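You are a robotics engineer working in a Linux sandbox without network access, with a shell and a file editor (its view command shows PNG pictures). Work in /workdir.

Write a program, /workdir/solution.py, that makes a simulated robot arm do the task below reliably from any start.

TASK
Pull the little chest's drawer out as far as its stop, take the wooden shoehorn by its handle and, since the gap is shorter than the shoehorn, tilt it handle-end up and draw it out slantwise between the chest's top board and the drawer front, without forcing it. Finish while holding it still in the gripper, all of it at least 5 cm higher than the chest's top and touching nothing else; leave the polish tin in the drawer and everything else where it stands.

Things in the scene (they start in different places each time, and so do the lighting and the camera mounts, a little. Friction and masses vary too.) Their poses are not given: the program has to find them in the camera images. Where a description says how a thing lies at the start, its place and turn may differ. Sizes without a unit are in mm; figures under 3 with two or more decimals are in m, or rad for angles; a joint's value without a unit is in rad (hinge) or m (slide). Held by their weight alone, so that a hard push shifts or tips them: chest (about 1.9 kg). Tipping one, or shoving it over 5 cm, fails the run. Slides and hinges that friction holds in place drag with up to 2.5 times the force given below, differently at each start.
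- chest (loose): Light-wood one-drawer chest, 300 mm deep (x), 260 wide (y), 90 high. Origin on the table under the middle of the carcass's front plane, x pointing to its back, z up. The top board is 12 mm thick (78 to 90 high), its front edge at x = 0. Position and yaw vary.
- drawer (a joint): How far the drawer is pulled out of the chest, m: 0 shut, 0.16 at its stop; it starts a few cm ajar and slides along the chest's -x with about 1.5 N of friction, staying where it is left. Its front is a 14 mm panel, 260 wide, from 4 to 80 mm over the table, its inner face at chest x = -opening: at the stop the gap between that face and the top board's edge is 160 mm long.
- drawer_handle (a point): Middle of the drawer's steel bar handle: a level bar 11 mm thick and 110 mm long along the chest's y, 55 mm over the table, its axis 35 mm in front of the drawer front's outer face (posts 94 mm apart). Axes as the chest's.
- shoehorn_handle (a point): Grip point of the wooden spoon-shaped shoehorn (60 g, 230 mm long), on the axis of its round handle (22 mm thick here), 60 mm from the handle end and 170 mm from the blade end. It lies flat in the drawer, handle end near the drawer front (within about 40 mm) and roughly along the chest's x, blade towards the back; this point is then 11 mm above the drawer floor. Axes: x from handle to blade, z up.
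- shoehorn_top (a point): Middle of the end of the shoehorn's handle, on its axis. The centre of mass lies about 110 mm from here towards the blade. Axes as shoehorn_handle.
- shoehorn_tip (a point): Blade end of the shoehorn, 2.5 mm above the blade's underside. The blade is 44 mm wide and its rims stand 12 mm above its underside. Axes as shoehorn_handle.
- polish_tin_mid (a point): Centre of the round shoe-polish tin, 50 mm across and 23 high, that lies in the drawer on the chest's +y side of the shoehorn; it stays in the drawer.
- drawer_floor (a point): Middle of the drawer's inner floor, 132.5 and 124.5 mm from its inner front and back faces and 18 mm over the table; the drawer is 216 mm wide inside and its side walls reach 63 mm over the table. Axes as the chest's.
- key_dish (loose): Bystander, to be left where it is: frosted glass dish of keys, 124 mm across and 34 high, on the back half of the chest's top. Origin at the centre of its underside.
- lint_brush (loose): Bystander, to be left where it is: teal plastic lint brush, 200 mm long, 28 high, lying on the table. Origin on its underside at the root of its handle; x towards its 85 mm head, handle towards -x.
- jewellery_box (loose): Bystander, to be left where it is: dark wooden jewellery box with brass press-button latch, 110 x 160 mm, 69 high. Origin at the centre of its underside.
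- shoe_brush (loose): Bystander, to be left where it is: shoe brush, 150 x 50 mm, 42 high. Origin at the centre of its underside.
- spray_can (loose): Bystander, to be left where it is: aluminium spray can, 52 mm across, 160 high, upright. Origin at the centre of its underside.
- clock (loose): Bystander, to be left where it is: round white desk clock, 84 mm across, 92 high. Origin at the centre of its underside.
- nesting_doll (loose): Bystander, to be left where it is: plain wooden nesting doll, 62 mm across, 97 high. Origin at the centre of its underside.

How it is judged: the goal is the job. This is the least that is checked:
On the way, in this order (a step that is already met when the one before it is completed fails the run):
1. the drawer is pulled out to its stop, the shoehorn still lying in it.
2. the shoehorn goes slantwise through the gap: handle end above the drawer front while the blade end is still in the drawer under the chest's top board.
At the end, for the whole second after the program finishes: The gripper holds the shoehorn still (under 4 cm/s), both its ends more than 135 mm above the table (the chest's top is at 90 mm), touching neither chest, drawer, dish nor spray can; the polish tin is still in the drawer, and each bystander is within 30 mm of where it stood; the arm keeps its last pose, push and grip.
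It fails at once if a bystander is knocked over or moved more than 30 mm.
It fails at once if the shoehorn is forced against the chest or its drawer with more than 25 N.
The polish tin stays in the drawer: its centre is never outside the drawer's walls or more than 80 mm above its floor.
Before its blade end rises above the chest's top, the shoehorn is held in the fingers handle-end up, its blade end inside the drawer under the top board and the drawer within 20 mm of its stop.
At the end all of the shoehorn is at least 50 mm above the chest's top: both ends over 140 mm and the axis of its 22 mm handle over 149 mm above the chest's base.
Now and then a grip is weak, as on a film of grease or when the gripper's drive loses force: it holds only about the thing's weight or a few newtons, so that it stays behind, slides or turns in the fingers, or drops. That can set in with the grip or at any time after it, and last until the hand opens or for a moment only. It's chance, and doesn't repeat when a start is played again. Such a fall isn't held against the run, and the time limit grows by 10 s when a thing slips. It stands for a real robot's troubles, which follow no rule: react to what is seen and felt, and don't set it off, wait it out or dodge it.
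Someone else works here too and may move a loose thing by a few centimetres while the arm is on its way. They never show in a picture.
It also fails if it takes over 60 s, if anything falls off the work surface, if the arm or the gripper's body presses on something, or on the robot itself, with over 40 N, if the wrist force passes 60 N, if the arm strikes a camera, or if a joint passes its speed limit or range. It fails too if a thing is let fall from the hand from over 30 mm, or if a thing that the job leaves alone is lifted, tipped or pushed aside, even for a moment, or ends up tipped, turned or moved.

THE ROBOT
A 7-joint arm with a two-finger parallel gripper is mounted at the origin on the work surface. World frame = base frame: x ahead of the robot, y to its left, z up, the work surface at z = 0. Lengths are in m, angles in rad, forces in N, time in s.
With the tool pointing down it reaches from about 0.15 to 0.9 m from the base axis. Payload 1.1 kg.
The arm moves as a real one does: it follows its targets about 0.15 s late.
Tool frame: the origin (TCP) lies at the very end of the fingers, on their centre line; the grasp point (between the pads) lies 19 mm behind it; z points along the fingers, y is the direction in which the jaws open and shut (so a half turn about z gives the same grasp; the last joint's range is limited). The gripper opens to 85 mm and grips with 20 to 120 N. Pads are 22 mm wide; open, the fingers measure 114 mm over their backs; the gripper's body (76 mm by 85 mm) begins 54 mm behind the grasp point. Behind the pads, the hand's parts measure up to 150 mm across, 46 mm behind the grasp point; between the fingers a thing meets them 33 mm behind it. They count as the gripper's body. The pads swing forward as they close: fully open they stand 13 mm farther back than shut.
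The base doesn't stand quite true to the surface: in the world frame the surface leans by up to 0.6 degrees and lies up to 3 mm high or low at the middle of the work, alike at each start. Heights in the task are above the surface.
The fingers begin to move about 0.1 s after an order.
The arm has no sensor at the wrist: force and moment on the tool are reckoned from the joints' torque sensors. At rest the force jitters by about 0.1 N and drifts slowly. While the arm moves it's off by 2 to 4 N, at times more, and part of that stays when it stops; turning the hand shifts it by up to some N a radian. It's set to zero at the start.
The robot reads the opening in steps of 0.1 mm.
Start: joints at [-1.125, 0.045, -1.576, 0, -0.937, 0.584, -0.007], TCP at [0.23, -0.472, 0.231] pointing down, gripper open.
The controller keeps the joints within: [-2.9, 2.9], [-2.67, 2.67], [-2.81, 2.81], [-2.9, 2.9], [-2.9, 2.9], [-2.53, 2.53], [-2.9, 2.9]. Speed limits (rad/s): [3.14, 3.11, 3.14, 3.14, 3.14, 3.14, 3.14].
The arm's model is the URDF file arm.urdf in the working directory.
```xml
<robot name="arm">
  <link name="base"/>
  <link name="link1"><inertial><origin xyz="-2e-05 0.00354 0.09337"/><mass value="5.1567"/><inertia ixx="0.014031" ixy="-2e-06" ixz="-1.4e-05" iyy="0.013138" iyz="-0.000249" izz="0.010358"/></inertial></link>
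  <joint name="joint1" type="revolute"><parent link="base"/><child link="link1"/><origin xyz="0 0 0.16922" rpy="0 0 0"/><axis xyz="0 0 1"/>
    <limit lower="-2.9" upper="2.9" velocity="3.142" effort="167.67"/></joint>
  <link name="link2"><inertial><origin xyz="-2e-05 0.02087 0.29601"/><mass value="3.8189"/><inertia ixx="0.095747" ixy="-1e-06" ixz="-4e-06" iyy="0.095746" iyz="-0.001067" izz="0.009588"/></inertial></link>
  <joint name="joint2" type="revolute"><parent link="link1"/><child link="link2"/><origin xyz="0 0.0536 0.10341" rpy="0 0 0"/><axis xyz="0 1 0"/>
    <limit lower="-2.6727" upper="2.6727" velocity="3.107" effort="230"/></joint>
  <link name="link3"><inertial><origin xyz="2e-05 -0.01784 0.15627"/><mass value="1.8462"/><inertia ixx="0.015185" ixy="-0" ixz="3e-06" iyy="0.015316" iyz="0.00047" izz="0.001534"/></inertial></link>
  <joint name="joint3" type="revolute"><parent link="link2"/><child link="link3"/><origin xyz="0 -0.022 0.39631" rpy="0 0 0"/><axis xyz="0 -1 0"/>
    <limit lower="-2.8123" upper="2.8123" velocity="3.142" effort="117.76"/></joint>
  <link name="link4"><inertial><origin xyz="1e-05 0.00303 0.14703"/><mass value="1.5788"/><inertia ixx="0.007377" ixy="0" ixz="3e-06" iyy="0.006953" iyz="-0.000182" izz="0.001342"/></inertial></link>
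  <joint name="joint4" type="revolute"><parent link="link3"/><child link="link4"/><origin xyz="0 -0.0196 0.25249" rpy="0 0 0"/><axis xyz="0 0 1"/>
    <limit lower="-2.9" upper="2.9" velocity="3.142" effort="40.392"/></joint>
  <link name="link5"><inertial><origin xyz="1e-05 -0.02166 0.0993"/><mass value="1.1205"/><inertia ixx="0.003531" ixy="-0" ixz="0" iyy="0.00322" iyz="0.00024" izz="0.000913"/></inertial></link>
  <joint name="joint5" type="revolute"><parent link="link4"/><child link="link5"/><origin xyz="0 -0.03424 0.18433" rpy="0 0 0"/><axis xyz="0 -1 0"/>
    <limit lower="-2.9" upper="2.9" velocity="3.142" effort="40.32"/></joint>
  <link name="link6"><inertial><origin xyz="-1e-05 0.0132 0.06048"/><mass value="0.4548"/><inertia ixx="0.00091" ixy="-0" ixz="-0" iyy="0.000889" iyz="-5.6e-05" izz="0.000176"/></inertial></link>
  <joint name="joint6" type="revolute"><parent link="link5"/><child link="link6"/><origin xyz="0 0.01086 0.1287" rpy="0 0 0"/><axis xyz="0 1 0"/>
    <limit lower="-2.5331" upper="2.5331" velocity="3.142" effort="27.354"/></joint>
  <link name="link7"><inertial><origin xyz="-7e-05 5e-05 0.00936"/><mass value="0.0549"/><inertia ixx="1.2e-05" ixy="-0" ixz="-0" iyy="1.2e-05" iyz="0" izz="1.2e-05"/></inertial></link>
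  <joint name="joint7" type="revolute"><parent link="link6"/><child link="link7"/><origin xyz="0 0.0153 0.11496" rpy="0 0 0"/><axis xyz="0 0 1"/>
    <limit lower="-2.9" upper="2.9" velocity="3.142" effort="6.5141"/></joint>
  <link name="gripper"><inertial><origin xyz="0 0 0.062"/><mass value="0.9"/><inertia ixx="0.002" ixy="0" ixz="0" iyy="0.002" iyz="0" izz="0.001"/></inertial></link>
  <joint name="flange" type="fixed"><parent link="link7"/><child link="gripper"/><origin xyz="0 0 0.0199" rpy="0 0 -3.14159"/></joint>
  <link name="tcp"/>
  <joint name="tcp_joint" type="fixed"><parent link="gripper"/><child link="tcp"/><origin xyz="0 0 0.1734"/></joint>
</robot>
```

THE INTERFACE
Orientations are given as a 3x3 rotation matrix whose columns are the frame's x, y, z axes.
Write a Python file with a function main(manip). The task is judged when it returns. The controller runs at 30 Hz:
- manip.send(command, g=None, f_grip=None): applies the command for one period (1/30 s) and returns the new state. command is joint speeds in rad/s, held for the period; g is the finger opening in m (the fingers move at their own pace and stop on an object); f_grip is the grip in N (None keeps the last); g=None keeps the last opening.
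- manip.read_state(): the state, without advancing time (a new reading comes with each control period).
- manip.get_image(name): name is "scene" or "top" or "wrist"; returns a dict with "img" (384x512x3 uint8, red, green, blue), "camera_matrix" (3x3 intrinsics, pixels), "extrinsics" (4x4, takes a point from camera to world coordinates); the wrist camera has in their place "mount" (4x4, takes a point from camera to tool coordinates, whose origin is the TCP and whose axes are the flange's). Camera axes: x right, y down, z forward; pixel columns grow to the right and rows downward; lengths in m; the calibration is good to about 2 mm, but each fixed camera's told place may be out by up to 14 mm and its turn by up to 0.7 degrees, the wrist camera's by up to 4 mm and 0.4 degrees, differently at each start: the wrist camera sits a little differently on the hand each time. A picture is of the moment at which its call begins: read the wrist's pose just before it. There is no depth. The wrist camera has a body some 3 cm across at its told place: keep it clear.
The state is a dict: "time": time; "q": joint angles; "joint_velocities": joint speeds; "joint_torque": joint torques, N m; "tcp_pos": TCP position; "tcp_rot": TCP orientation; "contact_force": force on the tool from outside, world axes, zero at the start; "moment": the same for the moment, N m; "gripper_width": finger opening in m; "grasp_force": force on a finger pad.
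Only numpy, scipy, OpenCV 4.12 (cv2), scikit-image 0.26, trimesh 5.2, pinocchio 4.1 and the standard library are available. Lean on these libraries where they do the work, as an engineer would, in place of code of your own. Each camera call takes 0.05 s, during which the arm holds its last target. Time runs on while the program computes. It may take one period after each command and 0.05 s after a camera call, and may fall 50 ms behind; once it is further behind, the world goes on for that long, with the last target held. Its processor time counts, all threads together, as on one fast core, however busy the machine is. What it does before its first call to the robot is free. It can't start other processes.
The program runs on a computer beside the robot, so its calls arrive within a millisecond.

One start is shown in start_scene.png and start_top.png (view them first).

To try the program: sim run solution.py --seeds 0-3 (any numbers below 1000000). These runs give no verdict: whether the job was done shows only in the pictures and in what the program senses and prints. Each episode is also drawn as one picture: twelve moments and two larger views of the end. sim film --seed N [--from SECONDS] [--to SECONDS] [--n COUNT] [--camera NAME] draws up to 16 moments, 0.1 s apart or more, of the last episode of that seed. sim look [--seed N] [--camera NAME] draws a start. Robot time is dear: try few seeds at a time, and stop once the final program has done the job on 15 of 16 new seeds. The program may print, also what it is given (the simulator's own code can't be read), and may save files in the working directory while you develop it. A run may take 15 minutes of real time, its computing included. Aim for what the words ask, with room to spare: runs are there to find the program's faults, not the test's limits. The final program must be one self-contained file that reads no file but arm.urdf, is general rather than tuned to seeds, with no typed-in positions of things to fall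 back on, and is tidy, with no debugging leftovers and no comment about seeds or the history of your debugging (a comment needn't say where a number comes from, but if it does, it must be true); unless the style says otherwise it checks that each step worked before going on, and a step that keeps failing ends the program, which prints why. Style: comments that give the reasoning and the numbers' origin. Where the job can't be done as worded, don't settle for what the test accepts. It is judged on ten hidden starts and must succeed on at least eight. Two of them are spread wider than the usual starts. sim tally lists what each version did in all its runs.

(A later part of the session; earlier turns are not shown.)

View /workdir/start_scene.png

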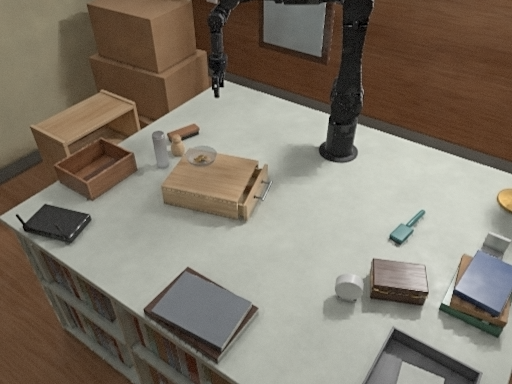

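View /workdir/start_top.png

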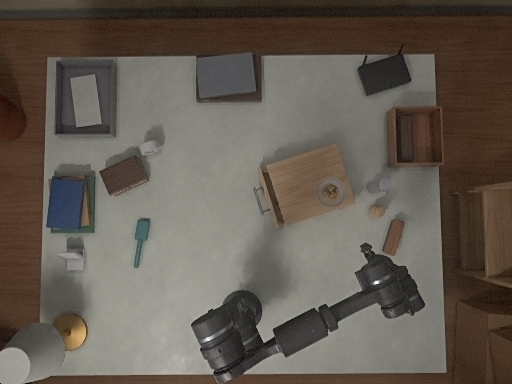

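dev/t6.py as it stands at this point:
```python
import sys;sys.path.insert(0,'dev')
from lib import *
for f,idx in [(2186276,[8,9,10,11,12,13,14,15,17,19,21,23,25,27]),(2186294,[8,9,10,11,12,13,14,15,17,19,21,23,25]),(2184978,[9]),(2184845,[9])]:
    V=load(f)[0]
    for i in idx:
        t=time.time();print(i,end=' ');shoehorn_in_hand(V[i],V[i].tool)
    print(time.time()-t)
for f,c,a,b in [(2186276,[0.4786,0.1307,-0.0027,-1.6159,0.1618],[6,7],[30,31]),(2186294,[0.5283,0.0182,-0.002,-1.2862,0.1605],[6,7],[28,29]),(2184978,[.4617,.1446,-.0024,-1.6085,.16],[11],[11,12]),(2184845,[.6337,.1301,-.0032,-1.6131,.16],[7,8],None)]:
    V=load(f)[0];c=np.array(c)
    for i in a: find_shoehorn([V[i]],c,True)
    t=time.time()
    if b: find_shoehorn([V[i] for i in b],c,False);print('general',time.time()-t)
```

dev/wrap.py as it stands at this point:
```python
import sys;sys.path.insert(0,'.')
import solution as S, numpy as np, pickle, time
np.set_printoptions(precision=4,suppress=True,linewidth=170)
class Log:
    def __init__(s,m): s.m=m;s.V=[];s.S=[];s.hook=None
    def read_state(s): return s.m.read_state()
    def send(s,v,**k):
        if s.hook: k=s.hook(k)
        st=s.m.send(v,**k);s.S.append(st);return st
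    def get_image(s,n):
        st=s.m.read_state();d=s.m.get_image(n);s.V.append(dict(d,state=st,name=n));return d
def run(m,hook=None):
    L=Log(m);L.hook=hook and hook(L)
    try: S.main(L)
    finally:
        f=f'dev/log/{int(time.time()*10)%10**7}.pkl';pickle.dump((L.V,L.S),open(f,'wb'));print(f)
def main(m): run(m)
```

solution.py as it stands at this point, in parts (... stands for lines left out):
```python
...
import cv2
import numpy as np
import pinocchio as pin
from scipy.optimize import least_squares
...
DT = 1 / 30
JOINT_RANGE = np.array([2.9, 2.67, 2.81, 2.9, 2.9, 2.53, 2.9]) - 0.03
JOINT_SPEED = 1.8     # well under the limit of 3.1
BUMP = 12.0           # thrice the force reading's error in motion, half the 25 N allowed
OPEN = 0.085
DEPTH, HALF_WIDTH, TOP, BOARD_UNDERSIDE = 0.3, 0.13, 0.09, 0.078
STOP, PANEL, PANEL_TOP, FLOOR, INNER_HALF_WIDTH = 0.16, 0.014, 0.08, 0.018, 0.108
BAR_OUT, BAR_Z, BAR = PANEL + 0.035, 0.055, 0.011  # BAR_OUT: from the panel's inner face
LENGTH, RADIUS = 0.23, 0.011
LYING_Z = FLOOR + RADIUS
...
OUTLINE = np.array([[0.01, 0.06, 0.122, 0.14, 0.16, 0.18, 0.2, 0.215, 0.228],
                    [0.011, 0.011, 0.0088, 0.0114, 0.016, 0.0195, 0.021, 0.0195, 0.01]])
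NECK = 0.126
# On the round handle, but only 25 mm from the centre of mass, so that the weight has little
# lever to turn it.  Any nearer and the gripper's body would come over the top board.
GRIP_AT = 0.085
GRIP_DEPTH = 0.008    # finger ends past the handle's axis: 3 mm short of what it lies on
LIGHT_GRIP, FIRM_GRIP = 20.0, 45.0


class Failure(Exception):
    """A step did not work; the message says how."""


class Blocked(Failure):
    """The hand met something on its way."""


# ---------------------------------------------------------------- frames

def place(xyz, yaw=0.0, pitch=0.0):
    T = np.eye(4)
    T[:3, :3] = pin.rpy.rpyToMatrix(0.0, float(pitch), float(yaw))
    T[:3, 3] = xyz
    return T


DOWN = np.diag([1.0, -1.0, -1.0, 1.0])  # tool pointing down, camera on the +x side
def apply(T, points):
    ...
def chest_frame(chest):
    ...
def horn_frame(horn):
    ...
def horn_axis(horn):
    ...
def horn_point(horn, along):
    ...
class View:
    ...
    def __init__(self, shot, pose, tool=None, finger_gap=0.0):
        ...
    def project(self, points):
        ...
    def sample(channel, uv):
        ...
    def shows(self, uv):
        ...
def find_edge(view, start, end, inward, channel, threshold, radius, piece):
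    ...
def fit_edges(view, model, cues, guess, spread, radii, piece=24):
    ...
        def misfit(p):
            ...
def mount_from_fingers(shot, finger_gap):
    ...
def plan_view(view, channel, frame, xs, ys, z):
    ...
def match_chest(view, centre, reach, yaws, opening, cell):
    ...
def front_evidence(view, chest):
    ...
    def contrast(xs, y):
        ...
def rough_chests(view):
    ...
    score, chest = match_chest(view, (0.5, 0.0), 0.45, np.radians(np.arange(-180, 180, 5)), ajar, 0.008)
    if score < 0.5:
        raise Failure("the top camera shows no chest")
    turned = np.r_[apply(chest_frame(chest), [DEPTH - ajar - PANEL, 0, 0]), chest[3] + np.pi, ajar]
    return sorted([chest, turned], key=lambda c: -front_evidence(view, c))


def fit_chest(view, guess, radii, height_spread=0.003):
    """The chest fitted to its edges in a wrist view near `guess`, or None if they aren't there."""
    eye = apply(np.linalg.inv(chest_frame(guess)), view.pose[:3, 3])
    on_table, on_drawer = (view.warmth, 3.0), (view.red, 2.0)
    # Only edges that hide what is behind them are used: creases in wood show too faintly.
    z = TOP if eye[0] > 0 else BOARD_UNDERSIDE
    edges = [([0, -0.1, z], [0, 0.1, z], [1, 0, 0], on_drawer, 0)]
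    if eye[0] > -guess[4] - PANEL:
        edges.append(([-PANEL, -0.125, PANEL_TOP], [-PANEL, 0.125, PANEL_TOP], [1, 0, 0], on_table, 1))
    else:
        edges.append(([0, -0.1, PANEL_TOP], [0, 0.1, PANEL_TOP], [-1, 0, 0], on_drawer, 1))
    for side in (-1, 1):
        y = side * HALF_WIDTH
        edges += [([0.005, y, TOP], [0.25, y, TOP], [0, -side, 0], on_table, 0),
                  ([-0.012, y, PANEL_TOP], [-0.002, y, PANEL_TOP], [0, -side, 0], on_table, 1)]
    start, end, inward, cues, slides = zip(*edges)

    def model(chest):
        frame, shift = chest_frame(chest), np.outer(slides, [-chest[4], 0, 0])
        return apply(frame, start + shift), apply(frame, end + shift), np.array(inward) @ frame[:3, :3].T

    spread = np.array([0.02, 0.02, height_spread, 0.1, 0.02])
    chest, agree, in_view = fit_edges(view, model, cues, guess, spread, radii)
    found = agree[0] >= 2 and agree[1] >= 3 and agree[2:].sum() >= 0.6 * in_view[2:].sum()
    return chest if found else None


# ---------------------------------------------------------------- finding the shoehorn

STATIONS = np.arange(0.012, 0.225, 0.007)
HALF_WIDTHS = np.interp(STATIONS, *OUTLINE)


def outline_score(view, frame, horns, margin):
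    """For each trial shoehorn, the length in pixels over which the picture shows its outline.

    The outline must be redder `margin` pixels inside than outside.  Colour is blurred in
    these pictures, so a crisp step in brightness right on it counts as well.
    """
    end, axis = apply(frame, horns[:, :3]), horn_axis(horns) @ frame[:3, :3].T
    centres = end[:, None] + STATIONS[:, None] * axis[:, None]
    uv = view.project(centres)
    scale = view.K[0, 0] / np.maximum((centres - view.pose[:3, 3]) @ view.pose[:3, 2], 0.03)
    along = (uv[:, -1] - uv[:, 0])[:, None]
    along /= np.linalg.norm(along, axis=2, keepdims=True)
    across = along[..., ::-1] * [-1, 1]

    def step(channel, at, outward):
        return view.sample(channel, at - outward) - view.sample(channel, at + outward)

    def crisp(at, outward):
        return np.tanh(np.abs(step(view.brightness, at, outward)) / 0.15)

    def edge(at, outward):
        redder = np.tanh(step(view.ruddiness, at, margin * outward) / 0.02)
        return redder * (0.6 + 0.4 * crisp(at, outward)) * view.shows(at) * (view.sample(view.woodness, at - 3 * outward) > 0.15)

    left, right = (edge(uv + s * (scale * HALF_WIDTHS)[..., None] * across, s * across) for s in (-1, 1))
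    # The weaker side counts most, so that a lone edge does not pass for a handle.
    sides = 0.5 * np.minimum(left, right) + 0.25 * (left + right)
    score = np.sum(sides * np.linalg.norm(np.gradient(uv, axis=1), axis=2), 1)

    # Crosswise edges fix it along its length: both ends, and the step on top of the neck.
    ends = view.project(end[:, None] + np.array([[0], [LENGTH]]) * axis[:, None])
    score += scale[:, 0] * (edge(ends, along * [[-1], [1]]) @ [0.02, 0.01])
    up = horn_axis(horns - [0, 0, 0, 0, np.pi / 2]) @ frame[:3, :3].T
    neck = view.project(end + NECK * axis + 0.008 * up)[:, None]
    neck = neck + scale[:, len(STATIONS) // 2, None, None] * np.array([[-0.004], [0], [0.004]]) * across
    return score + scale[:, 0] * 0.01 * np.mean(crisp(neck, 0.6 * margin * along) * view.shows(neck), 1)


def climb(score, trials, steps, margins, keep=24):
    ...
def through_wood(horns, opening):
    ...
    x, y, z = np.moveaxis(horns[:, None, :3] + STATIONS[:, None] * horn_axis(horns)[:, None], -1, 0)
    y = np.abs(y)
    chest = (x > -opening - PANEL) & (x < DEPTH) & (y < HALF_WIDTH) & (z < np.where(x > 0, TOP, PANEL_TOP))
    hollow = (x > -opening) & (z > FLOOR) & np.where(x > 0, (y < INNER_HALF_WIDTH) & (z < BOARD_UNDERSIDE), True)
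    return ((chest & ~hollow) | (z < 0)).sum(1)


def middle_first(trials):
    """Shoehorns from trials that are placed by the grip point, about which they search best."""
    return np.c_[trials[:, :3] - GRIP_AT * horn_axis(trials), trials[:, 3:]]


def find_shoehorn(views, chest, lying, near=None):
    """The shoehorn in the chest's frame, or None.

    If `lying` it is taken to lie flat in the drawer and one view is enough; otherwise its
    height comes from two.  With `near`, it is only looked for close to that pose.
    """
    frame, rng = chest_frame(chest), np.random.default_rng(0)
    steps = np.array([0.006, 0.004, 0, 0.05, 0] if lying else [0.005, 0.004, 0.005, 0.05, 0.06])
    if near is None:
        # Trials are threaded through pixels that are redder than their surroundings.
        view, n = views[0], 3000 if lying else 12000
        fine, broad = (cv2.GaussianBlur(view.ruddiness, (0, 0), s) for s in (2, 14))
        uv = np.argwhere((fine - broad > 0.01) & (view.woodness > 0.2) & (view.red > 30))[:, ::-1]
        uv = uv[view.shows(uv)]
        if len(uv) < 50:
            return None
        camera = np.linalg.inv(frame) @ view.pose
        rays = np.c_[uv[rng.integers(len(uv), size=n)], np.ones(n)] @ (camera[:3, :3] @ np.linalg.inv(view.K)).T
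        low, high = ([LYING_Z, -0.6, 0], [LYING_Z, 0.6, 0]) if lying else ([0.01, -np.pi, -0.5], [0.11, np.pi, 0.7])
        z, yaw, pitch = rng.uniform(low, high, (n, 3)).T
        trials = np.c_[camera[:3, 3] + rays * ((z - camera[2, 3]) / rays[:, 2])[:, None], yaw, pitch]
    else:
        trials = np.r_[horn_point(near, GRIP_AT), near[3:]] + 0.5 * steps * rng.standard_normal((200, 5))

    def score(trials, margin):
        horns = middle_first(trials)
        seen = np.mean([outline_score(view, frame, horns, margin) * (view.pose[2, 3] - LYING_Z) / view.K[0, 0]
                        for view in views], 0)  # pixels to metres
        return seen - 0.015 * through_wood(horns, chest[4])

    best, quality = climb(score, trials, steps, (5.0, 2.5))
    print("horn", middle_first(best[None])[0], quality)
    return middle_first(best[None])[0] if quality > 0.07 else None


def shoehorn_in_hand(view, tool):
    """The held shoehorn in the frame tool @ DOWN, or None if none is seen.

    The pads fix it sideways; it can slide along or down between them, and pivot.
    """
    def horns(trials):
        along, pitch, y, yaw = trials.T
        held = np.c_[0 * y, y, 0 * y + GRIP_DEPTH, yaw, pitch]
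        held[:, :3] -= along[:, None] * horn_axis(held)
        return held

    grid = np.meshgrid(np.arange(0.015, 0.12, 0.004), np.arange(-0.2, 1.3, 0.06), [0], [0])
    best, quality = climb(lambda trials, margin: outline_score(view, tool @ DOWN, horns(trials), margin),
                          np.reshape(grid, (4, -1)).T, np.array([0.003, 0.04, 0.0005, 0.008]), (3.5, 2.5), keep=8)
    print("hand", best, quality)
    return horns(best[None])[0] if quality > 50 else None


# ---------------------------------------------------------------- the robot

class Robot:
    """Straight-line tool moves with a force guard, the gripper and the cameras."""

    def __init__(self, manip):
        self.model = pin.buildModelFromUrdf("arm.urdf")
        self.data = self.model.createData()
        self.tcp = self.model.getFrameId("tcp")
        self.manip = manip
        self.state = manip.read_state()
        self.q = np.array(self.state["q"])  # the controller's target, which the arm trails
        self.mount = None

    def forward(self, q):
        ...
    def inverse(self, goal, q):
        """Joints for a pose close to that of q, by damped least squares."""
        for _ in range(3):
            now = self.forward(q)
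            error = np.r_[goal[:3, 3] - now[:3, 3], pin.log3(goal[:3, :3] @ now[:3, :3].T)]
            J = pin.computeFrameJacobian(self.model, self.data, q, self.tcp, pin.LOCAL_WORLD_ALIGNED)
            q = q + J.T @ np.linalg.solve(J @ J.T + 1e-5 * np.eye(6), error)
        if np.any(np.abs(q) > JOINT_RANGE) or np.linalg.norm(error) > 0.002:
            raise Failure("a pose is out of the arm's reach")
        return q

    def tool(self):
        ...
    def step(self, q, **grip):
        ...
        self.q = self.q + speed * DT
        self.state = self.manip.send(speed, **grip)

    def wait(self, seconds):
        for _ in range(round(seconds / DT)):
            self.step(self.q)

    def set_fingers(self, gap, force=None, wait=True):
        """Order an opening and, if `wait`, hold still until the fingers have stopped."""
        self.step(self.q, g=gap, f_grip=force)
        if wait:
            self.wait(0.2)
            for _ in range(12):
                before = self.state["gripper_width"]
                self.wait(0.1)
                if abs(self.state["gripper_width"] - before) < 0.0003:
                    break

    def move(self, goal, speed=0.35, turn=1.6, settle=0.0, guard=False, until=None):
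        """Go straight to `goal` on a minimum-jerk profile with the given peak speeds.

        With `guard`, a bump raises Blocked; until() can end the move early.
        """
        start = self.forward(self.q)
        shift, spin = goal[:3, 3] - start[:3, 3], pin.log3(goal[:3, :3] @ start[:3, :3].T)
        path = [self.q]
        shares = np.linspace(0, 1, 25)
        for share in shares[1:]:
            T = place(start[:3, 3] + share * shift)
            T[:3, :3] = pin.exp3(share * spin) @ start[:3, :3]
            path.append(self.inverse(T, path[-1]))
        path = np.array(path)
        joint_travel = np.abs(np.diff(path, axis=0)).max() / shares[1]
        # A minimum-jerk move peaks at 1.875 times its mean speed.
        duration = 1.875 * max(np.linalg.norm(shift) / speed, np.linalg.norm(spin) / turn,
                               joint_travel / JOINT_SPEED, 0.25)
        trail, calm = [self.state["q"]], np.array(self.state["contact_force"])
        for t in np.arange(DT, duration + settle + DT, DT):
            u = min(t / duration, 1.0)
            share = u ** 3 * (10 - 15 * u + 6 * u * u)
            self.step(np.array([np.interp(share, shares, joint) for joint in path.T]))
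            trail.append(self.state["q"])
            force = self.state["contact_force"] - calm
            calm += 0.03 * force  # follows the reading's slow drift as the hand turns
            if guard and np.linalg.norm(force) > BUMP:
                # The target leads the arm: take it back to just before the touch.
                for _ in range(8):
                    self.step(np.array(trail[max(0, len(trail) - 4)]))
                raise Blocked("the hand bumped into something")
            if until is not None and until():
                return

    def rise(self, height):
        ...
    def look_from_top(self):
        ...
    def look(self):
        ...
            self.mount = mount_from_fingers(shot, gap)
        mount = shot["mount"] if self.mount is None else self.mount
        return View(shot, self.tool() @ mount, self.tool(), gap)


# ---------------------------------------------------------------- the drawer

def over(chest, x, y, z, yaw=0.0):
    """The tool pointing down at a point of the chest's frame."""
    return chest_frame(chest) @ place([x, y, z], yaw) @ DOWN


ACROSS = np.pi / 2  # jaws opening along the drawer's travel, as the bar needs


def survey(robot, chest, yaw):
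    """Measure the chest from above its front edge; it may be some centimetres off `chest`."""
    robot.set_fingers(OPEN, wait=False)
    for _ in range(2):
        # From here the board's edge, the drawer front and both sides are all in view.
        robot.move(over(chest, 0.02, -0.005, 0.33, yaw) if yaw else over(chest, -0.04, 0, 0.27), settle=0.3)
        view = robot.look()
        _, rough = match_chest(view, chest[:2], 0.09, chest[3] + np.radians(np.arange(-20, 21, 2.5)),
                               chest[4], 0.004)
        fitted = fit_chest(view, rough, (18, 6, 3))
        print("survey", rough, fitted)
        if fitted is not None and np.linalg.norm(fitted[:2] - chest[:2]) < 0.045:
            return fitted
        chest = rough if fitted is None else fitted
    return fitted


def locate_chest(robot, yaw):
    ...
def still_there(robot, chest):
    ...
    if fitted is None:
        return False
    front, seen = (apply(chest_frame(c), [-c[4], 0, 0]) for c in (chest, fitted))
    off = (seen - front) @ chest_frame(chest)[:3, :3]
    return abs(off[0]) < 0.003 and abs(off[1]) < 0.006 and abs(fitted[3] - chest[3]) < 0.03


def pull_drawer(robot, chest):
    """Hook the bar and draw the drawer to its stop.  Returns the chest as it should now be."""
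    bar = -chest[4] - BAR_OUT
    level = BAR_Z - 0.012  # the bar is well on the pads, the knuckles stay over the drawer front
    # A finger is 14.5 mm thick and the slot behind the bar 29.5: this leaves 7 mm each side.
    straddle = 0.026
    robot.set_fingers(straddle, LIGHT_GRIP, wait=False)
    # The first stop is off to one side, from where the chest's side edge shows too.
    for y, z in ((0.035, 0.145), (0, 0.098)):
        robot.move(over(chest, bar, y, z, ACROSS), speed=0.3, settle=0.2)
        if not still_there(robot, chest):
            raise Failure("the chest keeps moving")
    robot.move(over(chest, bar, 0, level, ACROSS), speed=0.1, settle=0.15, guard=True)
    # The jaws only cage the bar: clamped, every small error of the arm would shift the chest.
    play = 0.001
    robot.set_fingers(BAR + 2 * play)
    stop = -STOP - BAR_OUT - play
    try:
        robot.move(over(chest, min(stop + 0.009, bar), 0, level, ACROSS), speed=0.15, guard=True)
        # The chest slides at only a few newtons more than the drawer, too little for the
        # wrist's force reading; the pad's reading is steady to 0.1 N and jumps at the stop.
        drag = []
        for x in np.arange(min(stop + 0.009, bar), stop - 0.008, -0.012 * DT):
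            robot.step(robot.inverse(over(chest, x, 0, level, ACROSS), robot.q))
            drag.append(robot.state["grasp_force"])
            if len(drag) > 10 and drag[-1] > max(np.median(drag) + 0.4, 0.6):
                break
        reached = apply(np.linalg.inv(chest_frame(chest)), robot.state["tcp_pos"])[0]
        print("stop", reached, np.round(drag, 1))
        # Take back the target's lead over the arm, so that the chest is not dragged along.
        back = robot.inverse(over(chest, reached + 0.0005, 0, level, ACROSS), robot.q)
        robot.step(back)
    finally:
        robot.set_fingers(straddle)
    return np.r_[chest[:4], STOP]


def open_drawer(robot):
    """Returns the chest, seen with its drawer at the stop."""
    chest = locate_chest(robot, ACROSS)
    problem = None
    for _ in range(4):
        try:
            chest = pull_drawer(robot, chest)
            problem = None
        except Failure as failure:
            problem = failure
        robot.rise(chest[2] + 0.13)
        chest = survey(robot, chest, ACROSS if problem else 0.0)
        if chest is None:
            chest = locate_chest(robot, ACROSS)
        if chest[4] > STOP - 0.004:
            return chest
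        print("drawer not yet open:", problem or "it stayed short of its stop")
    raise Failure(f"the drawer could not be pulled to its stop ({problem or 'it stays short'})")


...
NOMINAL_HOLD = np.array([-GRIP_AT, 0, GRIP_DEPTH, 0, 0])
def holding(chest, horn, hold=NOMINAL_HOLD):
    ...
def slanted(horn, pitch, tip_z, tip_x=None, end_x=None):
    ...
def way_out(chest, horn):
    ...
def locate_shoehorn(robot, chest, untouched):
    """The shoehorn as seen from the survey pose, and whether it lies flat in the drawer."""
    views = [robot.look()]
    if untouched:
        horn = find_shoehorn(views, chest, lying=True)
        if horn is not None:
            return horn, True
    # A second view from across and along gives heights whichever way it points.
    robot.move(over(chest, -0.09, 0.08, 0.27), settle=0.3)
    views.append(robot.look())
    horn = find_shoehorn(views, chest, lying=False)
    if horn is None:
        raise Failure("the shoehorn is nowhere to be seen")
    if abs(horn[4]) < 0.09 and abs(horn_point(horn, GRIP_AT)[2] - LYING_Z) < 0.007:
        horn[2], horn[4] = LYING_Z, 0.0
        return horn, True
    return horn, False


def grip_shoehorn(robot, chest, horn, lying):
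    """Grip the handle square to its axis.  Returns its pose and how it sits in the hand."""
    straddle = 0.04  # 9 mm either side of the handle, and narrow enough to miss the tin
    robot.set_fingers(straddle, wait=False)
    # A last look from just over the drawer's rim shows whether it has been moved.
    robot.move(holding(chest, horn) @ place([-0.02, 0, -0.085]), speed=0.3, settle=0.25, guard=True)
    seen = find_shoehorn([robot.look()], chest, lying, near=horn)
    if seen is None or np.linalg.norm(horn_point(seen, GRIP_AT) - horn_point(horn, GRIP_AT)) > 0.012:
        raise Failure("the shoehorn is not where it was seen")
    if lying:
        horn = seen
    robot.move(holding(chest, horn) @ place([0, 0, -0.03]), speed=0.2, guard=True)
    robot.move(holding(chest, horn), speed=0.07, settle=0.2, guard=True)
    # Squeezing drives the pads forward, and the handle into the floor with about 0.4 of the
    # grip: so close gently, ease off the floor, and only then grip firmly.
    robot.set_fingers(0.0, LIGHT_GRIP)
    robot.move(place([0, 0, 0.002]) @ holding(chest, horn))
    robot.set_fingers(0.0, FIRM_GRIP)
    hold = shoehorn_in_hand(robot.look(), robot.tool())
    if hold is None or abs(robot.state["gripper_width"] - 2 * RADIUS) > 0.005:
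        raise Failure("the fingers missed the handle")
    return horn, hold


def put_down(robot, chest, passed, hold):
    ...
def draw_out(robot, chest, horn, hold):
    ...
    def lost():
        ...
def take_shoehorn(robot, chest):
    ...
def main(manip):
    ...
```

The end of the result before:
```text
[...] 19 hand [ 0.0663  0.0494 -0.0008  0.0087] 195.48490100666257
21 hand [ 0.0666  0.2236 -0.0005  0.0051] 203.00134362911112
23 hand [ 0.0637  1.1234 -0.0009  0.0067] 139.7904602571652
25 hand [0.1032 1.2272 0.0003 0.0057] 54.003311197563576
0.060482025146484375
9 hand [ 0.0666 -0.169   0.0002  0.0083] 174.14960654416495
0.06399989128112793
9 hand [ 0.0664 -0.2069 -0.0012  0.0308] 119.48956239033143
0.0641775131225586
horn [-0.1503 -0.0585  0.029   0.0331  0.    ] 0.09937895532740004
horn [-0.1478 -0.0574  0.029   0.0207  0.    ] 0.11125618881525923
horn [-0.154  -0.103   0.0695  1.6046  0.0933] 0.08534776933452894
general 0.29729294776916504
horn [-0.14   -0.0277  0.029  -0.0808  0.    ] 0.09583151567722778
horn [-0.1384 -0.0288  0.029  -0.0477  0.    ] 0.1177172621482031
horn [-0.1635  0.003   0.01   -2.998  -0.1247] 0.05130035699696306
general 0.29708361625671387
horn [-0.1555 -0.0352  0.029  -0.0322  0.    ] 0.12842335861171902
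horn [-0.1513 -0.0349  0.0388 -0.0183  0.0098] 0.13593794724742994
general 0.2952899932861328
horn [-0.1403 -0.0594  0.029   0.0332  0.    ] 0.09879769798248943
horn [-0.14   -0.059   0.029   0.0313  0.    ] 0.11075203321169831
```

```bash
cd /workdir; python3 - <<'E'
s=open('solution.py').read()
def rep(a,b):
    global s
    assert s.count(a)==1,a
    s=s.replace(a,b)
rep('''STATIONS = np.arange(0.012, 0.225, 0.007)
HALF_WIDTHS = np.interp(STATIONS, *OUTLINE)


def outline_score(view, frame, horns, margin):''','''STATIONS = np.arange(0.012, 0.225, 0.006)  # places along the shoehorn at which it is tested


def outline_score(view, frame, horns, margin, stations=STATIONS):''')
rep("centres = end[:, None] + STATIONS[:, None]","centres = end[:, None] + stations[:, None]")
rep("    left, right = (edge(uv + s * (scale * HALF_WIDTHS)[..., None] * across, s * across) for s in (-1, 1))","    half_width = (scale * np.interp(stations, *OUTLINE))[..., None]\n    left, right = (edge(uv + s * half_width * across, s * across) for s in (-1, 1))")
rep("len(STATIONS) // 2","len(stations) // 2")
rep("outline_score(view, tool @ DOWN, horns(trials), margin),","outline_score(view, tool @ DOWN, horns(trials), margin, np.arange(0.05, 0.228, 0.002)),")
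rep("scale[:, 0] * 0.01 * np.mean(crisp(neck, 0.6 * margin * along) * view.shows(neck), 1)","scale[:, 0] * 0.02 * np.mean(np.tanh(np.abs(step(view.brightness, neck, 0.6 * margin * along)) / 0.4) * view.shows(neck), 1)")
rep("outward)) / 0.15)","outward)) / 0.3)")
rep("/ 0.02)\n","/ 0.03)\n")
open('solution.py','w').write(s)
E
python3 dev/t6.py
```

```text
8 hand [ 0.0641  0.0027  0.0011 -0.0107] 124.61027560758453
9 hand [ 0.0639  0.0052 -0.0004  0.0106] 131.42651963673143
10 hand [ 0.0638  0.0725  0.0004 -0.0138] 146.22691652008234
11 hand [ 0.064   0.1612  0.001  -0.0257] 151.08683276461664
12 hand [ 0.0632 -0.0211  0.001  -0.0047] 148.64755576580328
13 hand [ 0.0641  0.1823  0.001  -0.0257] 156.38351747399074
14 hand [ 0.0624 -0.0704  0.0004  0.0056] 164.03699510144344
15 hand [ 0.0622 -0.0845  0.0005  0.0044] 164.49067755723664
17 hand [ 0.0622 -0.0867  0.0004  0.006 ] 164.36488143874536
19 hand [ 0.0622 -0.0861  0.0005  0.0055] 164.5797513479534
21 hand [0.0635 0.0495 0.0007 0.0013] 165.09571992867902
23 hand [ 0.0619  0.7523  0.0015 -0.0221] 147.94886618639072
25 hand [ 0.0612  1.0492  0.0014 -0.0213] 111.52646910341221
27 hand [ 0.0688  1.0296  0.0003 -0.0069] 83.22612880165092
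0.15578770637512207
8 hand [ 0.0489 -0.0851  0.     -0.0024] 122.05187203221574
9 hand [ 0.0634 -0.0778 -0.0009  0.0123] 126.48371893434164
10 hand [ 0.0647 -0.0536 -0.0006  0.0077] 125.39608533164525
11 hand [ 0.0646 -0.0502 -0.0005  0.0077] 151.21167956861547
12 hand [ 0.0646 -0.0513 -0.0006  0.0089] 145.17791310181255
13 hand [ 0.0646 -0.0517 -0.0007  0.0094] 153.70823189755163
14 hand [ 0.0646 -0.0512 -0.0007  0.0104] 148.7701106823533
15 hand [ 0.0646 -0.0512 -0.0005  0.0075] 151.656284804061
17 hand [ 0.0646 -0.0506 -0.0007  0.0089] 148.32853303831328
19 hand [ 0.0646 -0.0509 -0.0006  0.0089] 147.31741017078525
21 hand [ 0.0664  0.2084 -0.0006  0.0071] 148.42218870172366
23 hand [ 0.0632  1.1242 -0.0011  0.0113] 93.31882545526575
25 hand [ 0.105   1.1153  0.0009 -0.0236] 51.36543677927144
0.15760397911071777
9 hand [ 0.0689 -0.1295  0.0003  0.0056] 131.9441476528591
0.15355467796325684
9 hand [ 0.0641 -0.2919 -0.0012  0.0458] 112.26724557893769
0.15689873695373535
horn [-0.1496 -0.0588  0.029   0.0359  0.    ] 0.08135553141114601
horn [-0.1474 -0.0572  0.029   0.0212  0.    ] 0.08291739203904305
horn [-0.1526 -0.102   0.0723  1.6045  0.0935] 0.05508750427179518
general 0.3322713375091553
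horn [-0.1395 -0.0304  0.029  -0.0338  0.    ] 0.09053119091654427
horn [-0.1378 -0.0289  0.029  -0.0486  0.    ] 0.09913052880846637
horn [-0.1657  0.0018  0.0067 -3.0148 -0.2244] 0.037111916732270725
general 0.33904409408569336
horn [-0.1551 -0.0372  0.029  -0.0167  0.    ] 0.10700331982093879
horn [-0.154  -0.0378  0.0307 -0.0077 -0.0094] 0.11094601154827226
general 0.335752010345459
horn [-0.1413 -0.0609  0.029   0.0412  0.    ] 0.0791673579595746
horn [-0.1398 -0.0592  0.029   0.0317  0.    ] 0.08749753773892414
```

```bash
cd /workdir; python3 - <<'E'
s=open('solution.py').read()
def rep(a,b):
    global s
    assert s.count(a)==1,a
    s=s.replace(a,b)
def between(a,b,new):
    global s
    i=s.index(a);j=s.index(b,i) if b else len(s);s=s[:i]+new+s[j:]
rep("LIGHT_GRIP, FIRM_GRIP = 20.0, 45.0",'''# The gripper's least force.  The shoehorn only starts to turn below 2 N, and a harder squeeze
# drives the pads forward, pressing on the drawer floor with about 0.4 of the grip.
GRIP_FORCE = 20.0''')
rep('''class Blocked(Failure):
    """The hand met something on its way."""
''','''class Blocked(Failure):
    """The hand met something on its way."""


class OutOfReach(Exception):
    """The arm cannot take a pose; trying again would not help."""
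''')
rep('''raise Failure("a pose is out of the arm's reach")''','''raise OutOfReach("a pose is out of the arm's reach")''')
rep('''def fit_chest(view, guess, radii, height_spread=0.003):
    """The chest fitted to its edges in a wrist view near `guess`, or None if they aren't there."""''','''def fit_chest(view, guess, close_up=False):
    """The chest fitted to its edges in a wrist view near `guess`, or None if they aren't there.

    A close-up from over the bar shows neither the chest's height nor the board's edge well.
    """''')
between("    spread = np.array([0.02, 0.02, height_spread","    return chest if found",'''    spread = np.array([0.02, 0.02, 0.0003 if close_up else 0.003, 0.1, 0.02])
    chest, agree, in_view = fit_edges(view, model, cues, guess, spread, (12, 4) if close_up else (18, 6, 3))
    board, front, sides = agree[0], agree[1], agree[2:].sum()
    found = (close_up or board >= 4) and front >= 3 and sides >= 0.5 * in_view[2:].sum()
''')
between("def middle_first","# ---------------------------------------------------------------- the robot",'''def find_shoehorn(views, chest, level=None, near=None):
    """The best-fitting shoehorn in the chest's frame, and the length of it that shows.

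    With `level` it is taken to lie flat with its axis at that height, and one view is enough;
    otherwise its height comes from several.  `near` is an earlier estimate.
    """
    frame, rng, view = chest_frame(chest), np.random.default_rng(0), views[0]
    steps = np.array([0.005, 0.004, 0.005, 0.05, 0.06] if level is None else [0.006, 0.004, 0, 0.05, 0])
    # A trial is placed by its grip point, so that turning it does not throw it off the handle.
    if near is not None and level is None:
        trials = np.r_[horn_point(near, GRIP_AT), near[3:]] + 0.5 * steps * rng.standard_normal((200, 5))
    else:
        # Trials are threaded through pixels that are redder than their surroundings.
        fine, broad = (cv2.GaussianBlur(view.ruddiness, (0, 0), s) for s in (2, 14))
        uv = np.argwhere((fine - broad > 0.008) & (view.woodness > 0.2) & (view.red > 25))[:, ::-1]
        uv = uv[view.shows(uv)]
        if len(uv) < 50:
            return None, 0.0
        if level is None:
            n, low, high = 14000, [0.01, -np.pi, -0.5], [0.11, np.pi, 0.7]
        else:
            heading = 0.0 if near is None else near[3]
            n, low, high = 3000, [level, heading - 0.6, 0], [level, heading + 0.6, 0]
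        z, yaw, pitch = rng.uniform(low, high, (n, 3)).T
        camera = np.linalg.inv(frame) @ view.pose
        rays = np.c_[uv[rng.integers(len(uv), size=n)], np.ones(n)] @ (camera[:3, :3] @ np.linalg.inv(view.K)).T
        trials = np.c_[camera[:3, 3] + rays * ((z - camera[2, 3]) / rays[:, 2])[:, None], yaw, pitch]

    def horns(trials):
        return np.c_[trials[:, :3] - GRIP_AT * horn_axis(trials), trials[:, 3:]]

    def score(trials, margin):
        shown = [outline_score(v, frame, horns(trials), margin) * (v.pose[2, 3] - LYING_Z) / v.K[0, 0]
                 for v in views]  # pixels to metres
        astray = (level == LYING_Z) & ((np.abs(trials[:, 1]) > INNER_HALF_WIDTH) | (trials[:, 0] < -chest[4]))
        return np.mean(shown, 0) - 0.01 * through_wood(horns(trials), chest[4]) - astray

    best, shown = climb(score, trials, steps, (5.0, 2.5))
    return horns(best[None])[0], shown


def shoehorn_in_hand(view, tool):
    """The held shoehorn in the frame tool @ DOWN, or None if none is seen.

    The pads fix it sideways; it can slide along between them, and pivot.
    """
    def horns(trials):
        along, pitch, y, yaw = trials.T
        held = np.c_[np.zeros_like(y), y, np.full_like(y, GRIP_DEPTH), yaw, pitch]
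        held[:, :3] -= along[:, None] * horn_axis(held)
        return held

    def score(trials, margin):
        return outline_score(view, tool @ DOWN, horns(trials), margin, np.arange(0.05, 0.228, 0.002))

    grid = np.meshgrid(np.arange(0.013, 0.12, 0.003), np.arange(-0.2, 1.3, 0.06), [0], [0])
    best, shown = climb(score, np.reshape(grid, (4, -1)).T, np.array([0.003, 0.04, 0.0005, 0.008]), (3.5, 2.5), keep=8)
    return horns(best[None])[0] if shown > 60 else None  # a held one scores 90 or more


''')
rep('''        self.mount = None

''','''        self.home = self.forward(self.q)
        self.mount = None

''')
rep('''    def set_fingers(self, gap, force=None, wait=True):''','''    def set_fingers(self, gap, wait=True):''')
rep("g=gap, f_grip=force","g=gap, f_grip=GRIP_FORCE")
rep('''        path = [self.q]
''','''        if abs(spin[2]) > 0.7 and abs(self.q[6] - spin[2]) > JOINT_RANGE[6]:
            # The last joint would run out of travel: start the other way round.
            start[:3, :3] = pin.exp3(np.array([0, 0, -3.0 * np.sign(spin[2])])) @ start[:3, :3]
            self.move(start, turn=2.0)
            shift, spin = goal[:3, 3] - start[:3, 3], pin.log3(goal[:3, :3] @ start[:3, :3].T)
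        path = [self.q]
''')
between("def survey(","def pull_drawer",'''def measure_chest(view, chest):
    """The chest in a survey view; it may be some centimetres off `chest`, its drawer anywhere."""
    yaws = chest[3] + np.radians(np.arange(-20, 21, 2.5))
    for opening in sorted([chest[4], *np.arange(0.02, 0.17, 0.028)], key=lambda o: abs(o - chest[4])):
        fitted = fit_chest(view, match_chest(view, chest[:2], 0.09, yaws, opening, 0.004)[1])
        if fitted is not None:
            return fitted
    return None


def survey(robot, chest, yaw):
    """Measure the chest from above its front edge, with the hand at `yaw`; None if it can't be."""
    # From either place the board's edge, the drawer front and both sides are in view.
    spot = (0.02, -0.005, 0.33) if yaw == ACROSS else (-0.04, 0, 0.27)
    robot.set_fingers(OPEN, wait=False)
    for _ in range(2):
        robot.move(over(chest, *spot, yaw), settle=0.3)
        expected, chest = chest, measure_chest(robot.look(), chest)
        # Far from where it was expected it is seen badly: look again from the right place.
        if chest is None or np.linalg.norm(chest[:2] - expected[:2]) < 0.04:
            break
    return chest


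def locate_chest(robot, yaw, known=None):
    """Survey the chest: from where it was last `known`, or else starting from the top camera."""
    if known is not None:
        robot.rise(known[2] + TOP + 0.04)
        chest = survey(robot, known, yaw)
        if chest is not None:
            return chest
        robot.move(robot.home, settle=0.2)  # out of the top camera's way
    for rough in rough_chests(robot.look_from_top()):
        chest = survey(robot, rough, yaw)
        if chest is not None:
            return chest
    raise Failure("the wrist camera could not make out the chest")


def still_there(robot, chest):
    """Look whether the drawer front is where `chest` has it: someone may have moved things."""
    fitted = fit_chest(robot.look(), chest, close_up=True)
    if fitted is None:
        return False
    front, seen = (apply(chest_frame(c), [-c[4], 0, 0]) for c in (chest, fitted))
    off = (seen - front) @ chest_frame(chest)[:3, :3]
    return abs(off[0]) < 0.004 and abs(off[1]) < 0.008 and abs(fitted[3] - chest[3]) < 0.04


''')
rep("robot.set_fingers(straddle, LIGHT_GRIP, wait=False)","robot.set_fingers(straddle, wait=False)")
rep('"the chest keeps moving"','"the chest is not where it was seen"')
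rep('''        print("stop", reached, np.round(drag, 1))
''','')
rep('''        back = robot.inverse(over(chest, reached + 0.0005, 0, level, ACROSS), robot.q)
        robot.step(back)
''','''        robot.step(robot.inverse(over(chest, reached + 0.0005, 0, level, ACROSS), robot.q))
''')
between("def open_drawer",None,'''def open_drawer(robot, chest):
    """Returns the chest, seen with its drawer at the stop."""
    for _ in range(4):
        try:
            chest = locate_chest(robot, ALONG, pull_drawer(robot, chest))
            if chest[4] > STOP - 0.004:
                return chest
            problem = f"it is only {1000 * chest[4]:.0f} mm out"
        except Failure as failure:
            problem = failure
            chest = locate_chest(robot, ACROSS, chest)
        print("the drawer is not open yet:", problem)
    raise Failure(f"the drawer could not be pulled to its stop: {problem}")


# ---------------------------------------------------------------- the shoehorn

SQUARE_HOLD = np.array([-GRIP_AT, 0, GRIP_DEPTH, 0, 0])
STRADDLE = 0.04   # jaws 9 mm off either side of the handle, narrow enough to miss the tin
CLEAR_X = -0.022  # the tip is out from under the board, even if it has slid a centimetre


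def holding(chest, horn, hold=SQUARE_HOLD):
    """The tool's pose when the shoehorn, held as `hold`, is at `horn`."""
    return chest_frame(chest) @ horn_frame(horn) @ np.linalg.inv(horn_frame(hold)) @ DOWN


def slanted(horn, degrees, tip_z, tip_x=None, end_x=None):
    """`horn` moved in its own upright plane to a pitch, a tip height and the tip's or end's x."""
    moved = np.r_[horn[:4], np.radians(degrees)]
    moved[2] = tip_z + LENGTH * np.sin(moved[4])
    dx = end_x - horn[0] if tip_x is None else tip_x - horn_point(moved, LENGTH)[0]
    moved[:2] += dx * np.array([1, np.tan(horn[3])])
    return moved


def under_board(horn):
    x, y, z = horn_point(horn, LENGTH)
    return x > CLEAR_X and abs(y) < HALF_WIDTH and FLOOR < z < BOARD_UNDERSIDE and np.cos(horn[3]) > 0.5


def way_out(chest, horn):
    """The shoehorn's poses from where it lies to level over the chest, in two lists.

    During the first the board hides it from the wrist camera; during the second it shows.
    """
    high = 0.2  # the blade's underside is then 49 mm above the 140 mm asked for
    if not under_board(horn):  # after a slip it may lie in the open
        lifted = horn + [0, 0, 0.05, 0, 0]
        level = np.r_[horn[:2], high, horn[3], 0]
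        return [], [lifted, level]
    pivoting = []
    if horn[2] < PANEL_TOP:
        # Pivot with the tip just off the floor.  14 mm from the drawer front is the middle of
        # the 27 mm of slack; at 19 degrees the handle end is 19 mm over the front and the
        # blade 17 mm under the board.
        pivoting = [slanted(horn, degrees, LYING_Z + 0.006, end_x=0.014 - chest[4]) for degrees in (9, 19)]
    return pivoting, [
        # Draw it out over the front, steepening as the board allows, then up past the edge.
        slanted(horn, 27, 0.042, tip_x=min(0.025, horn_point(horn, LENGTH)[0])),
        slanted(horn, 32, 0.074, tip_x=CLEAR_X),
        slanted(horn, 25, TOP + 0.028, tip_x=CLEAR_X),
        # End over the gap, short of the dish: from here a slip would land in the drawer.
        slanted(horn, 0, high, tip_x=0.045)]


def locate_shoehorn(robot, chest, untouched):
    """Look for the shoehorn from the survey pose on.

    Returns it, the height of its axis if it lies flat (else None), and the views used.
    In trials a real one showed 0.08 m or more, and look-alikes under 0.06 m.
    """
    views = [robot.look()]
    if untouched:
        horn, shown = find_shoehorn(views, chest, LYING_Z)
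        if shown > 0.045:  # lying in the drawer, there is nothing to mistake for it
            return horn, LYING_Z, views
    # Each view is both across and along from the last, to give heights whichever way it
    # points; the later ones cover the table in front of the drawer.
    finds = []
    for spot in ((-0.1, 0.07, 0.29), (-0.22, -0.04, 0.33), (-0.35, 0.05, 0.33)):
        robot.move(over(chest, *spot), settle=0.3)
        views = [views[-1], robot.look()]
        finds.append((*find_shoehorn(views, chest), views))
        if finds[-1][1] > 0.085:
            break
    horn, shown, views = max(finds, key=lambda find: find[1])
    if shown < 0.06:
        raise Failure("the shoehorn is nowhere to be seen")
    grip = horn_point(horn, GRIP_AT)
    in_drawer = grip[0] > -chest[4] and abs(grip[1]) < HALF_WIDTH
    level = LYING_Z if in_drawer else RADIUS
    if abs(horn[4]) < 0.1 and grip[2] < level + 0.007:
        return np.r_[horn[:2], level, horn[3], 0], level, views
    return horn, None, views


def grip_shoehorn(robot, chest, horn, level, views):
    """Grip the handle square to its axis.  Returns the shoehorn's pose."""
    robot.set_fingers(STRADDLE, wait=False)
    # A last look from just over the drawer's rim is finer, and shows if it has been moved.
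    hover = holding(chest, horn) @ place([-0.03, 0, -0.085])
    hover[2, 3] = max(hover[2, 3], chest[2] + TOP + 0.015)
    robot.move(hover, speed=0.3, settle=0.25, guard=True)
    seen, shown = find_shoehorn([robot.look()] + (views if level is None else []), chest, level, near=horn)
    if shown < 0.045 or np.linalg.norm(horn_point(seen, GRIP_AT) - horn_point(horn, GRIP_AT)) > 0.012:
        raise Failure("the shoehorn is not where it was seen")
    robot.move(holding(chest, seen) @ place([0, 0, -0.03]), speed=0.2, guard=True)
    robot.move(holding(chest, seen), speed=0.07, settle=0.2, guard=True)
    robot.set_fingers(0.0)
    if abs(robot.state["gripper_width"] - 2 * np.interp(GRIP_AT, *OUTLINE)) > 0.004:
        raise Failure("the fingers missed the handle")
    return seen


def put_down(robot, chest, passed, hold):
    """Lay the shoehorn back along the poses it has `passed`, so that it is not let fall."""
    first = passed[0]
    if under_board(first) and passed[-1][0] < -chest[4]:
        # Its handle is out over the drawer front: lean it on that, the tip just under the
        # board.  The narrow way down to the floor would not suit a crooked hold.
        tip_x = 0.015
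        lean = np.arctan2(PANEL_TOP + RADIUS + 0.002 - LYING_Z, (chest[4] + tip_x) / np.cos(first[3]))
        passed = [slanted(first, np.degrees(lean), LYING_Z, tip_x=tip_x),
                  *(horn for horn in passed if horn_point(horn, LENGTH)[0] < CLEAR_X + 0.001)]
    else:
        hold = SQUARE_HOLD  # what it is laid on turns it back in the light grip
    try:
        for horn in passed[::-1]:
            robot.move(holding(chest, horn, hold), speed=0.16, turn=1.2, guard=True)
    except Blocked:
        pass  # it has touched down early
    robot.wait(0.2)


def draw_out(robot, chest, horn):
    """Take the gripped shoehorn out and up, checking the hold at every stage."""
    gap = robot.state["gripper_width"]

    def narrower(by):
        return robot.state["gripper_width"] < gap - by

    # If it stays behind, the fingers ride over the round handle and wedge it against the
    # floor.  So the first lift is slow, and ends as soon as the jaws begin to close in.
    robot.move(holding(chest, horn + [0, 0, 0.016, 0, 0]), speed=0.035, until=lambda: narrower(0.0006))
    if narrower(0.0006):
        raise Failure("the shoehorn stayed behind")
    hidden, in_sight = way_out(chest, horn)
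    passed = [horn]
    # The last pose comes twice: a second look after a pause shows that it stays put.
    for stage, pose in enumerate(hidden + in_sight + in_sight[-1:]):
        hold = SQUARE_HOLD
        try:
            robot.move(holding(chest, pose), speed=0.15, turn=0.6, guard=True, until=lambda: narrower(0.008))
            passed.append(pose)
            if stage >= len(hidden) and not narrower(0.008):
                seen = shoehorn_in_hand(robot.look(), robot.tool())
                if seen is None:
                    raise Failure("the shoehorn does not show between the fingers")
                hold = seen
            # The picture gives the pitch to 0.2 rad at worst; the final height allows for 0.27.
            slid = np.linalg.norm(hold[[0, 2]] - [0, GRIP_DEPTH]) - GRIP_AT
            if hold[4] > 0.27 or abs(slid) > 0.012:
                raise Failure(f"the shoehorn turned {np.degrees(hold[4]):.0f} degrees "
                              f"and slid {1000 * slid:.0f} mm in the fingers")
            if narrower(0.003) or robot.state["grasp_force"] < 0.5 * GRIP_FORCE:
                raise Failure("the grip gave way")
        except Failure:
            if not narrower(0.008):
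                put_down(robot, chest, passed, hold)
            raise


def take_shoehorn(robot, chest):
    untouched = True
    for attempt in range(5):
        if attempt:
            chest = locate_chest(robot, ALONG, chest)
            if chest[4] < STOP - 0.015:
                chest = open_drawer(robot, chest)
        try:
            horn = grip_shoehorn(robot, chest, *locate_shoehorn(robot, chest, untouched))
            untouched = False
            draw_out(robot, chest, horn)
            return
        except Failure as failure:
            problem = failure
        robot.set_fingers(STRADDLE)
        robot.move(robot.forward(robot.q) @ place([0, 0, -0.04]), speed=0.15)
        print("the shoehorn is not out yet:", problem)
    raise Failure(f"the shoehorn could not be taken out: {problem}")


def main(manip):
    robot = Robot(manip)
    try:
        robot.look()  # the open fingers stand out against the table here: corrects the mount
        take_shoehorn(robot, open_drawer(robot, locate_chest(robot, ACROSS)))
        print(f"done after {robot.state['time']:.1f} s: the shoehorn is held clear of the chest")
    except (Failure, OutOfReach) as failure:
        print("stopped:", failure)
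''')
rep("ACROSS = np.pi / 2  # jaws opening along the drawer's travel, as the bar needs","# The hand's yaw on the chest: along the drawer's travel for the shoehorn, across it for the bar.\nALONG, ACROSS = 0.0, np.pi / 2")
rep("def over(chest, x, y, z, yaw=0.0):","def over(chest, x, y, z, yaw=0.0):")
open('solution.py','w').write(s)
E
cat >> dev/wrap.py <<'E'
def trace(name,show=lambda r:r):
    f=getattr(S,name)
    def g(*a,**k):
        r=f(*a,**k);print(name,show(r));return r
    setattr(S,name,g)
trace('fit_chest');trace('find_shoehorn');trace('shoehorn_in_hand')
E
sim run dev/wrap.py --seeds 9-12
```

```text
seed 9: ran (24.76 s, 0.84 s of it while the program computed)
  peaks (forces smoothed over 0.04 s; joint_speed as a share of its limit): {'wrist_N': 5.69, 'joint_speed': 0.38}
  printed:
    fit_chest [ 0.5148  0.0113 -0.001  -1.2882  0.0338]
    fit_chest [ 0.5157  0.0043 -0.001  -1.2877  0.041 ]
    fit_chest [ 0.5156  0.0084 -0.001  -1.2912  0.0369]
    fit_chest [ 0.5121  0.0111 -0.0011 -1.2883  0.1594]
    find_shoehorn (array([-0.1377, -0.0098,  0.029 , -0.0398,  0.    ]), np.float64(0.09205496612051237))
    find_shoehorn (array([-0.138 , -0.0094,  0.029 , -0.0422,  0.    ]), np.float64(0.09235787353440178))
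    shoehorn_in_hand [-0.0858 -0.0008  0.0151  0.0037  0.0827]
    shoehorn_in_hand [-0.0859 -0.0002  0.0152 -0.0032  0.0838]
    shoehorn_in_hand [-0.0856 -0.0001  0.0116 -0.0017  0.042 ]
    shoehorn_in_hand [-0.0861  0.0001  0.0149 -0.0041  0.0794]
    shoehorn_in_hand [-0.0857  0.0002  0.0123 -0.0032  0.05  ]
    done after 23.3 s: the shoehorn is held clear of the chest
    dev/log/2191015.pkl
seed 10: ran (24.75 s, 0.93 s of it while the program computed)
  peaks (forces smoothed over 0.04 s; joint_speed as a share of its limit): {'wrist_N': 5.45, 'joint_speed': 0.39}
  printed:
    fit_chest [ 0.5561 -0.0221 -0.0013 -1.6642  0.0299]
    fit_chest [ 0.5556 -0.0287 -0.0013 -1.6622  0.036 ]
    fit_chest [ 0.5558 -0.0256 -0.0013 -1.6637  0.0328]
    fit_chest [ 0.5579 -0.0211 -0.0019 -1.6702  0.1597]
    find_shoehorn (array([-0.1482, -0.0232,  0.029 ,  0.0024,  0.    ]), np.float64(0.1025850808284541))
    find_shoehorn (array([-0.1477, -0.0233,  0.029 ,  0.0002,  0.    ]), np.float64(0.10908943466138234))
    shoehorn_in_hand [-0.0828 -0.0004  0.012   0.0017  0.0485]
    shoehorn_in_hand [-0.0818 -0.0001  0.0103  0.0009  0.0283]
    shoehorn_in_hand [-0.0828 -0.0005  0.012   0.0027  0.0479]
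    shoehorn_in_hand [-0.0846 -0.0006  0.0122  0.0016  0.0496]
    shoehorn_in_hand [-0.0848 -0.0004  0.0125  0.0005  0.0528]
    done after 23.2 s: the shoehorn is held clear of the chest
    dev/log/2190999.pkl
seed 11: ran (24.59 s, 0.91 s of it while the program computed)
  peaks (forces smoothed over 0.04 s; joint_speed as a share of its limit): {'wrist_N': 5.11, 'joint_speed': 0.39}
  printed:
    fit_chest [ 0.5742 -0.1173 -0.0008 -1.7377  0.023 ]
    fit_chest [ 0.5735 -0.1222 -0.0008 -1.7371  0.0286]
    fit_chest [ 0.5741 -0.1183 -0.0008 -1.7363  0.0246]
    fit_chest [ 0.5734 -0.1148 -0.0015 -1.7403  0.1604]
    find_shoehorn (array([-0.1505, -0.057 ,  0.029 ,  0.0419,  0.    ]), np.float64(0.10591889584496057))
    find_shoehorn (array([-0.1489, -0.0561,  0.029 ,  0.0408,  0.    ]), np.float64(0.11632048839968993))
    shoehorn_in_hand [-0.0836 -0.0019  0.0057  0.0147 -0.0274]
    shoehorn_in_hand [-0.0837 -0.0009  0.006   0.0079 -0.0235]
    shoehorn_in_hand [-0.0837 -0.0006  0.0059  0.0063 -0.0247]
    shoehorn_in_hand [-0.0836 -0.002   0.0057  0.0156 -0.0272]
    shoehorn_in_hand [-0.0836 -0.0021  0.0056  0.0164 -0.0289]
    done after 23.1 s: the shoehorn is held clear of the chest
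    dev/log/2191025.pkl
seed 12: ran (25.17 s, 0.86 s of it while the program computed)
  peaks (forces smoothed over 0.04 s; joint_speed as a share of its limit): {'wrist_N': 5.24, 'joint_speed': 0.4}
  printed:
    fit_chest [ 0.5878  0.0716 -0.0026 -1.6494  0.0272]
    fit_chest [ 0.5874  0.0641 -0.0026 -1.6462  0.0339]
    fit_chest [ 0.5876  0.0688 -0.0026 -1.6466  0.0289]
    fit_chest [ 0.5884  0.0708 -0.0027 -1.6503  0.1609]
    find_shoehorn (array([-0.1516, -0.0288,  0.029 ,  0.046 ,  0.    ]), np.float64(0.1304580656461652))
    find_shoehorn (array([-0.1508, -0.0283,  0.029 ,  0.0325,  0.    ]), np.float64(0.13266707352468368))
    shoehorn_in_hand [-0.083  -0.0011  0.0045  0.0111 -0.0421]
    shoehorn_in_hand [-0.083  -0.0011  0.0046  0.0107 -0.0415]
    shoehorn_in_hand [-0.0831 -0.001   0.0045  0.0101 -0.0423]
    shoehorn_in_hand [-0.0792 -0.0017  0.0004  0.018  -0.0956]
    shoehorn_in_hand [-0.0792 -0.0015  0.0007  0.0163 -0.0921]
    done after 23.7 s: the shoehorn is held clear of the chest
    dev/log/2191011.pkl
seed 9 drawn, picture: /workdir/pics/film_14_9.png
seed 10 drawn, picture: /workdir/pics/film_14_10.png
seed 11 drawn, picture: /workdir/pics/film_14_11.png
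seed 12 drawn, picture: /workdir/pics/film_14_12.png
4 run
```

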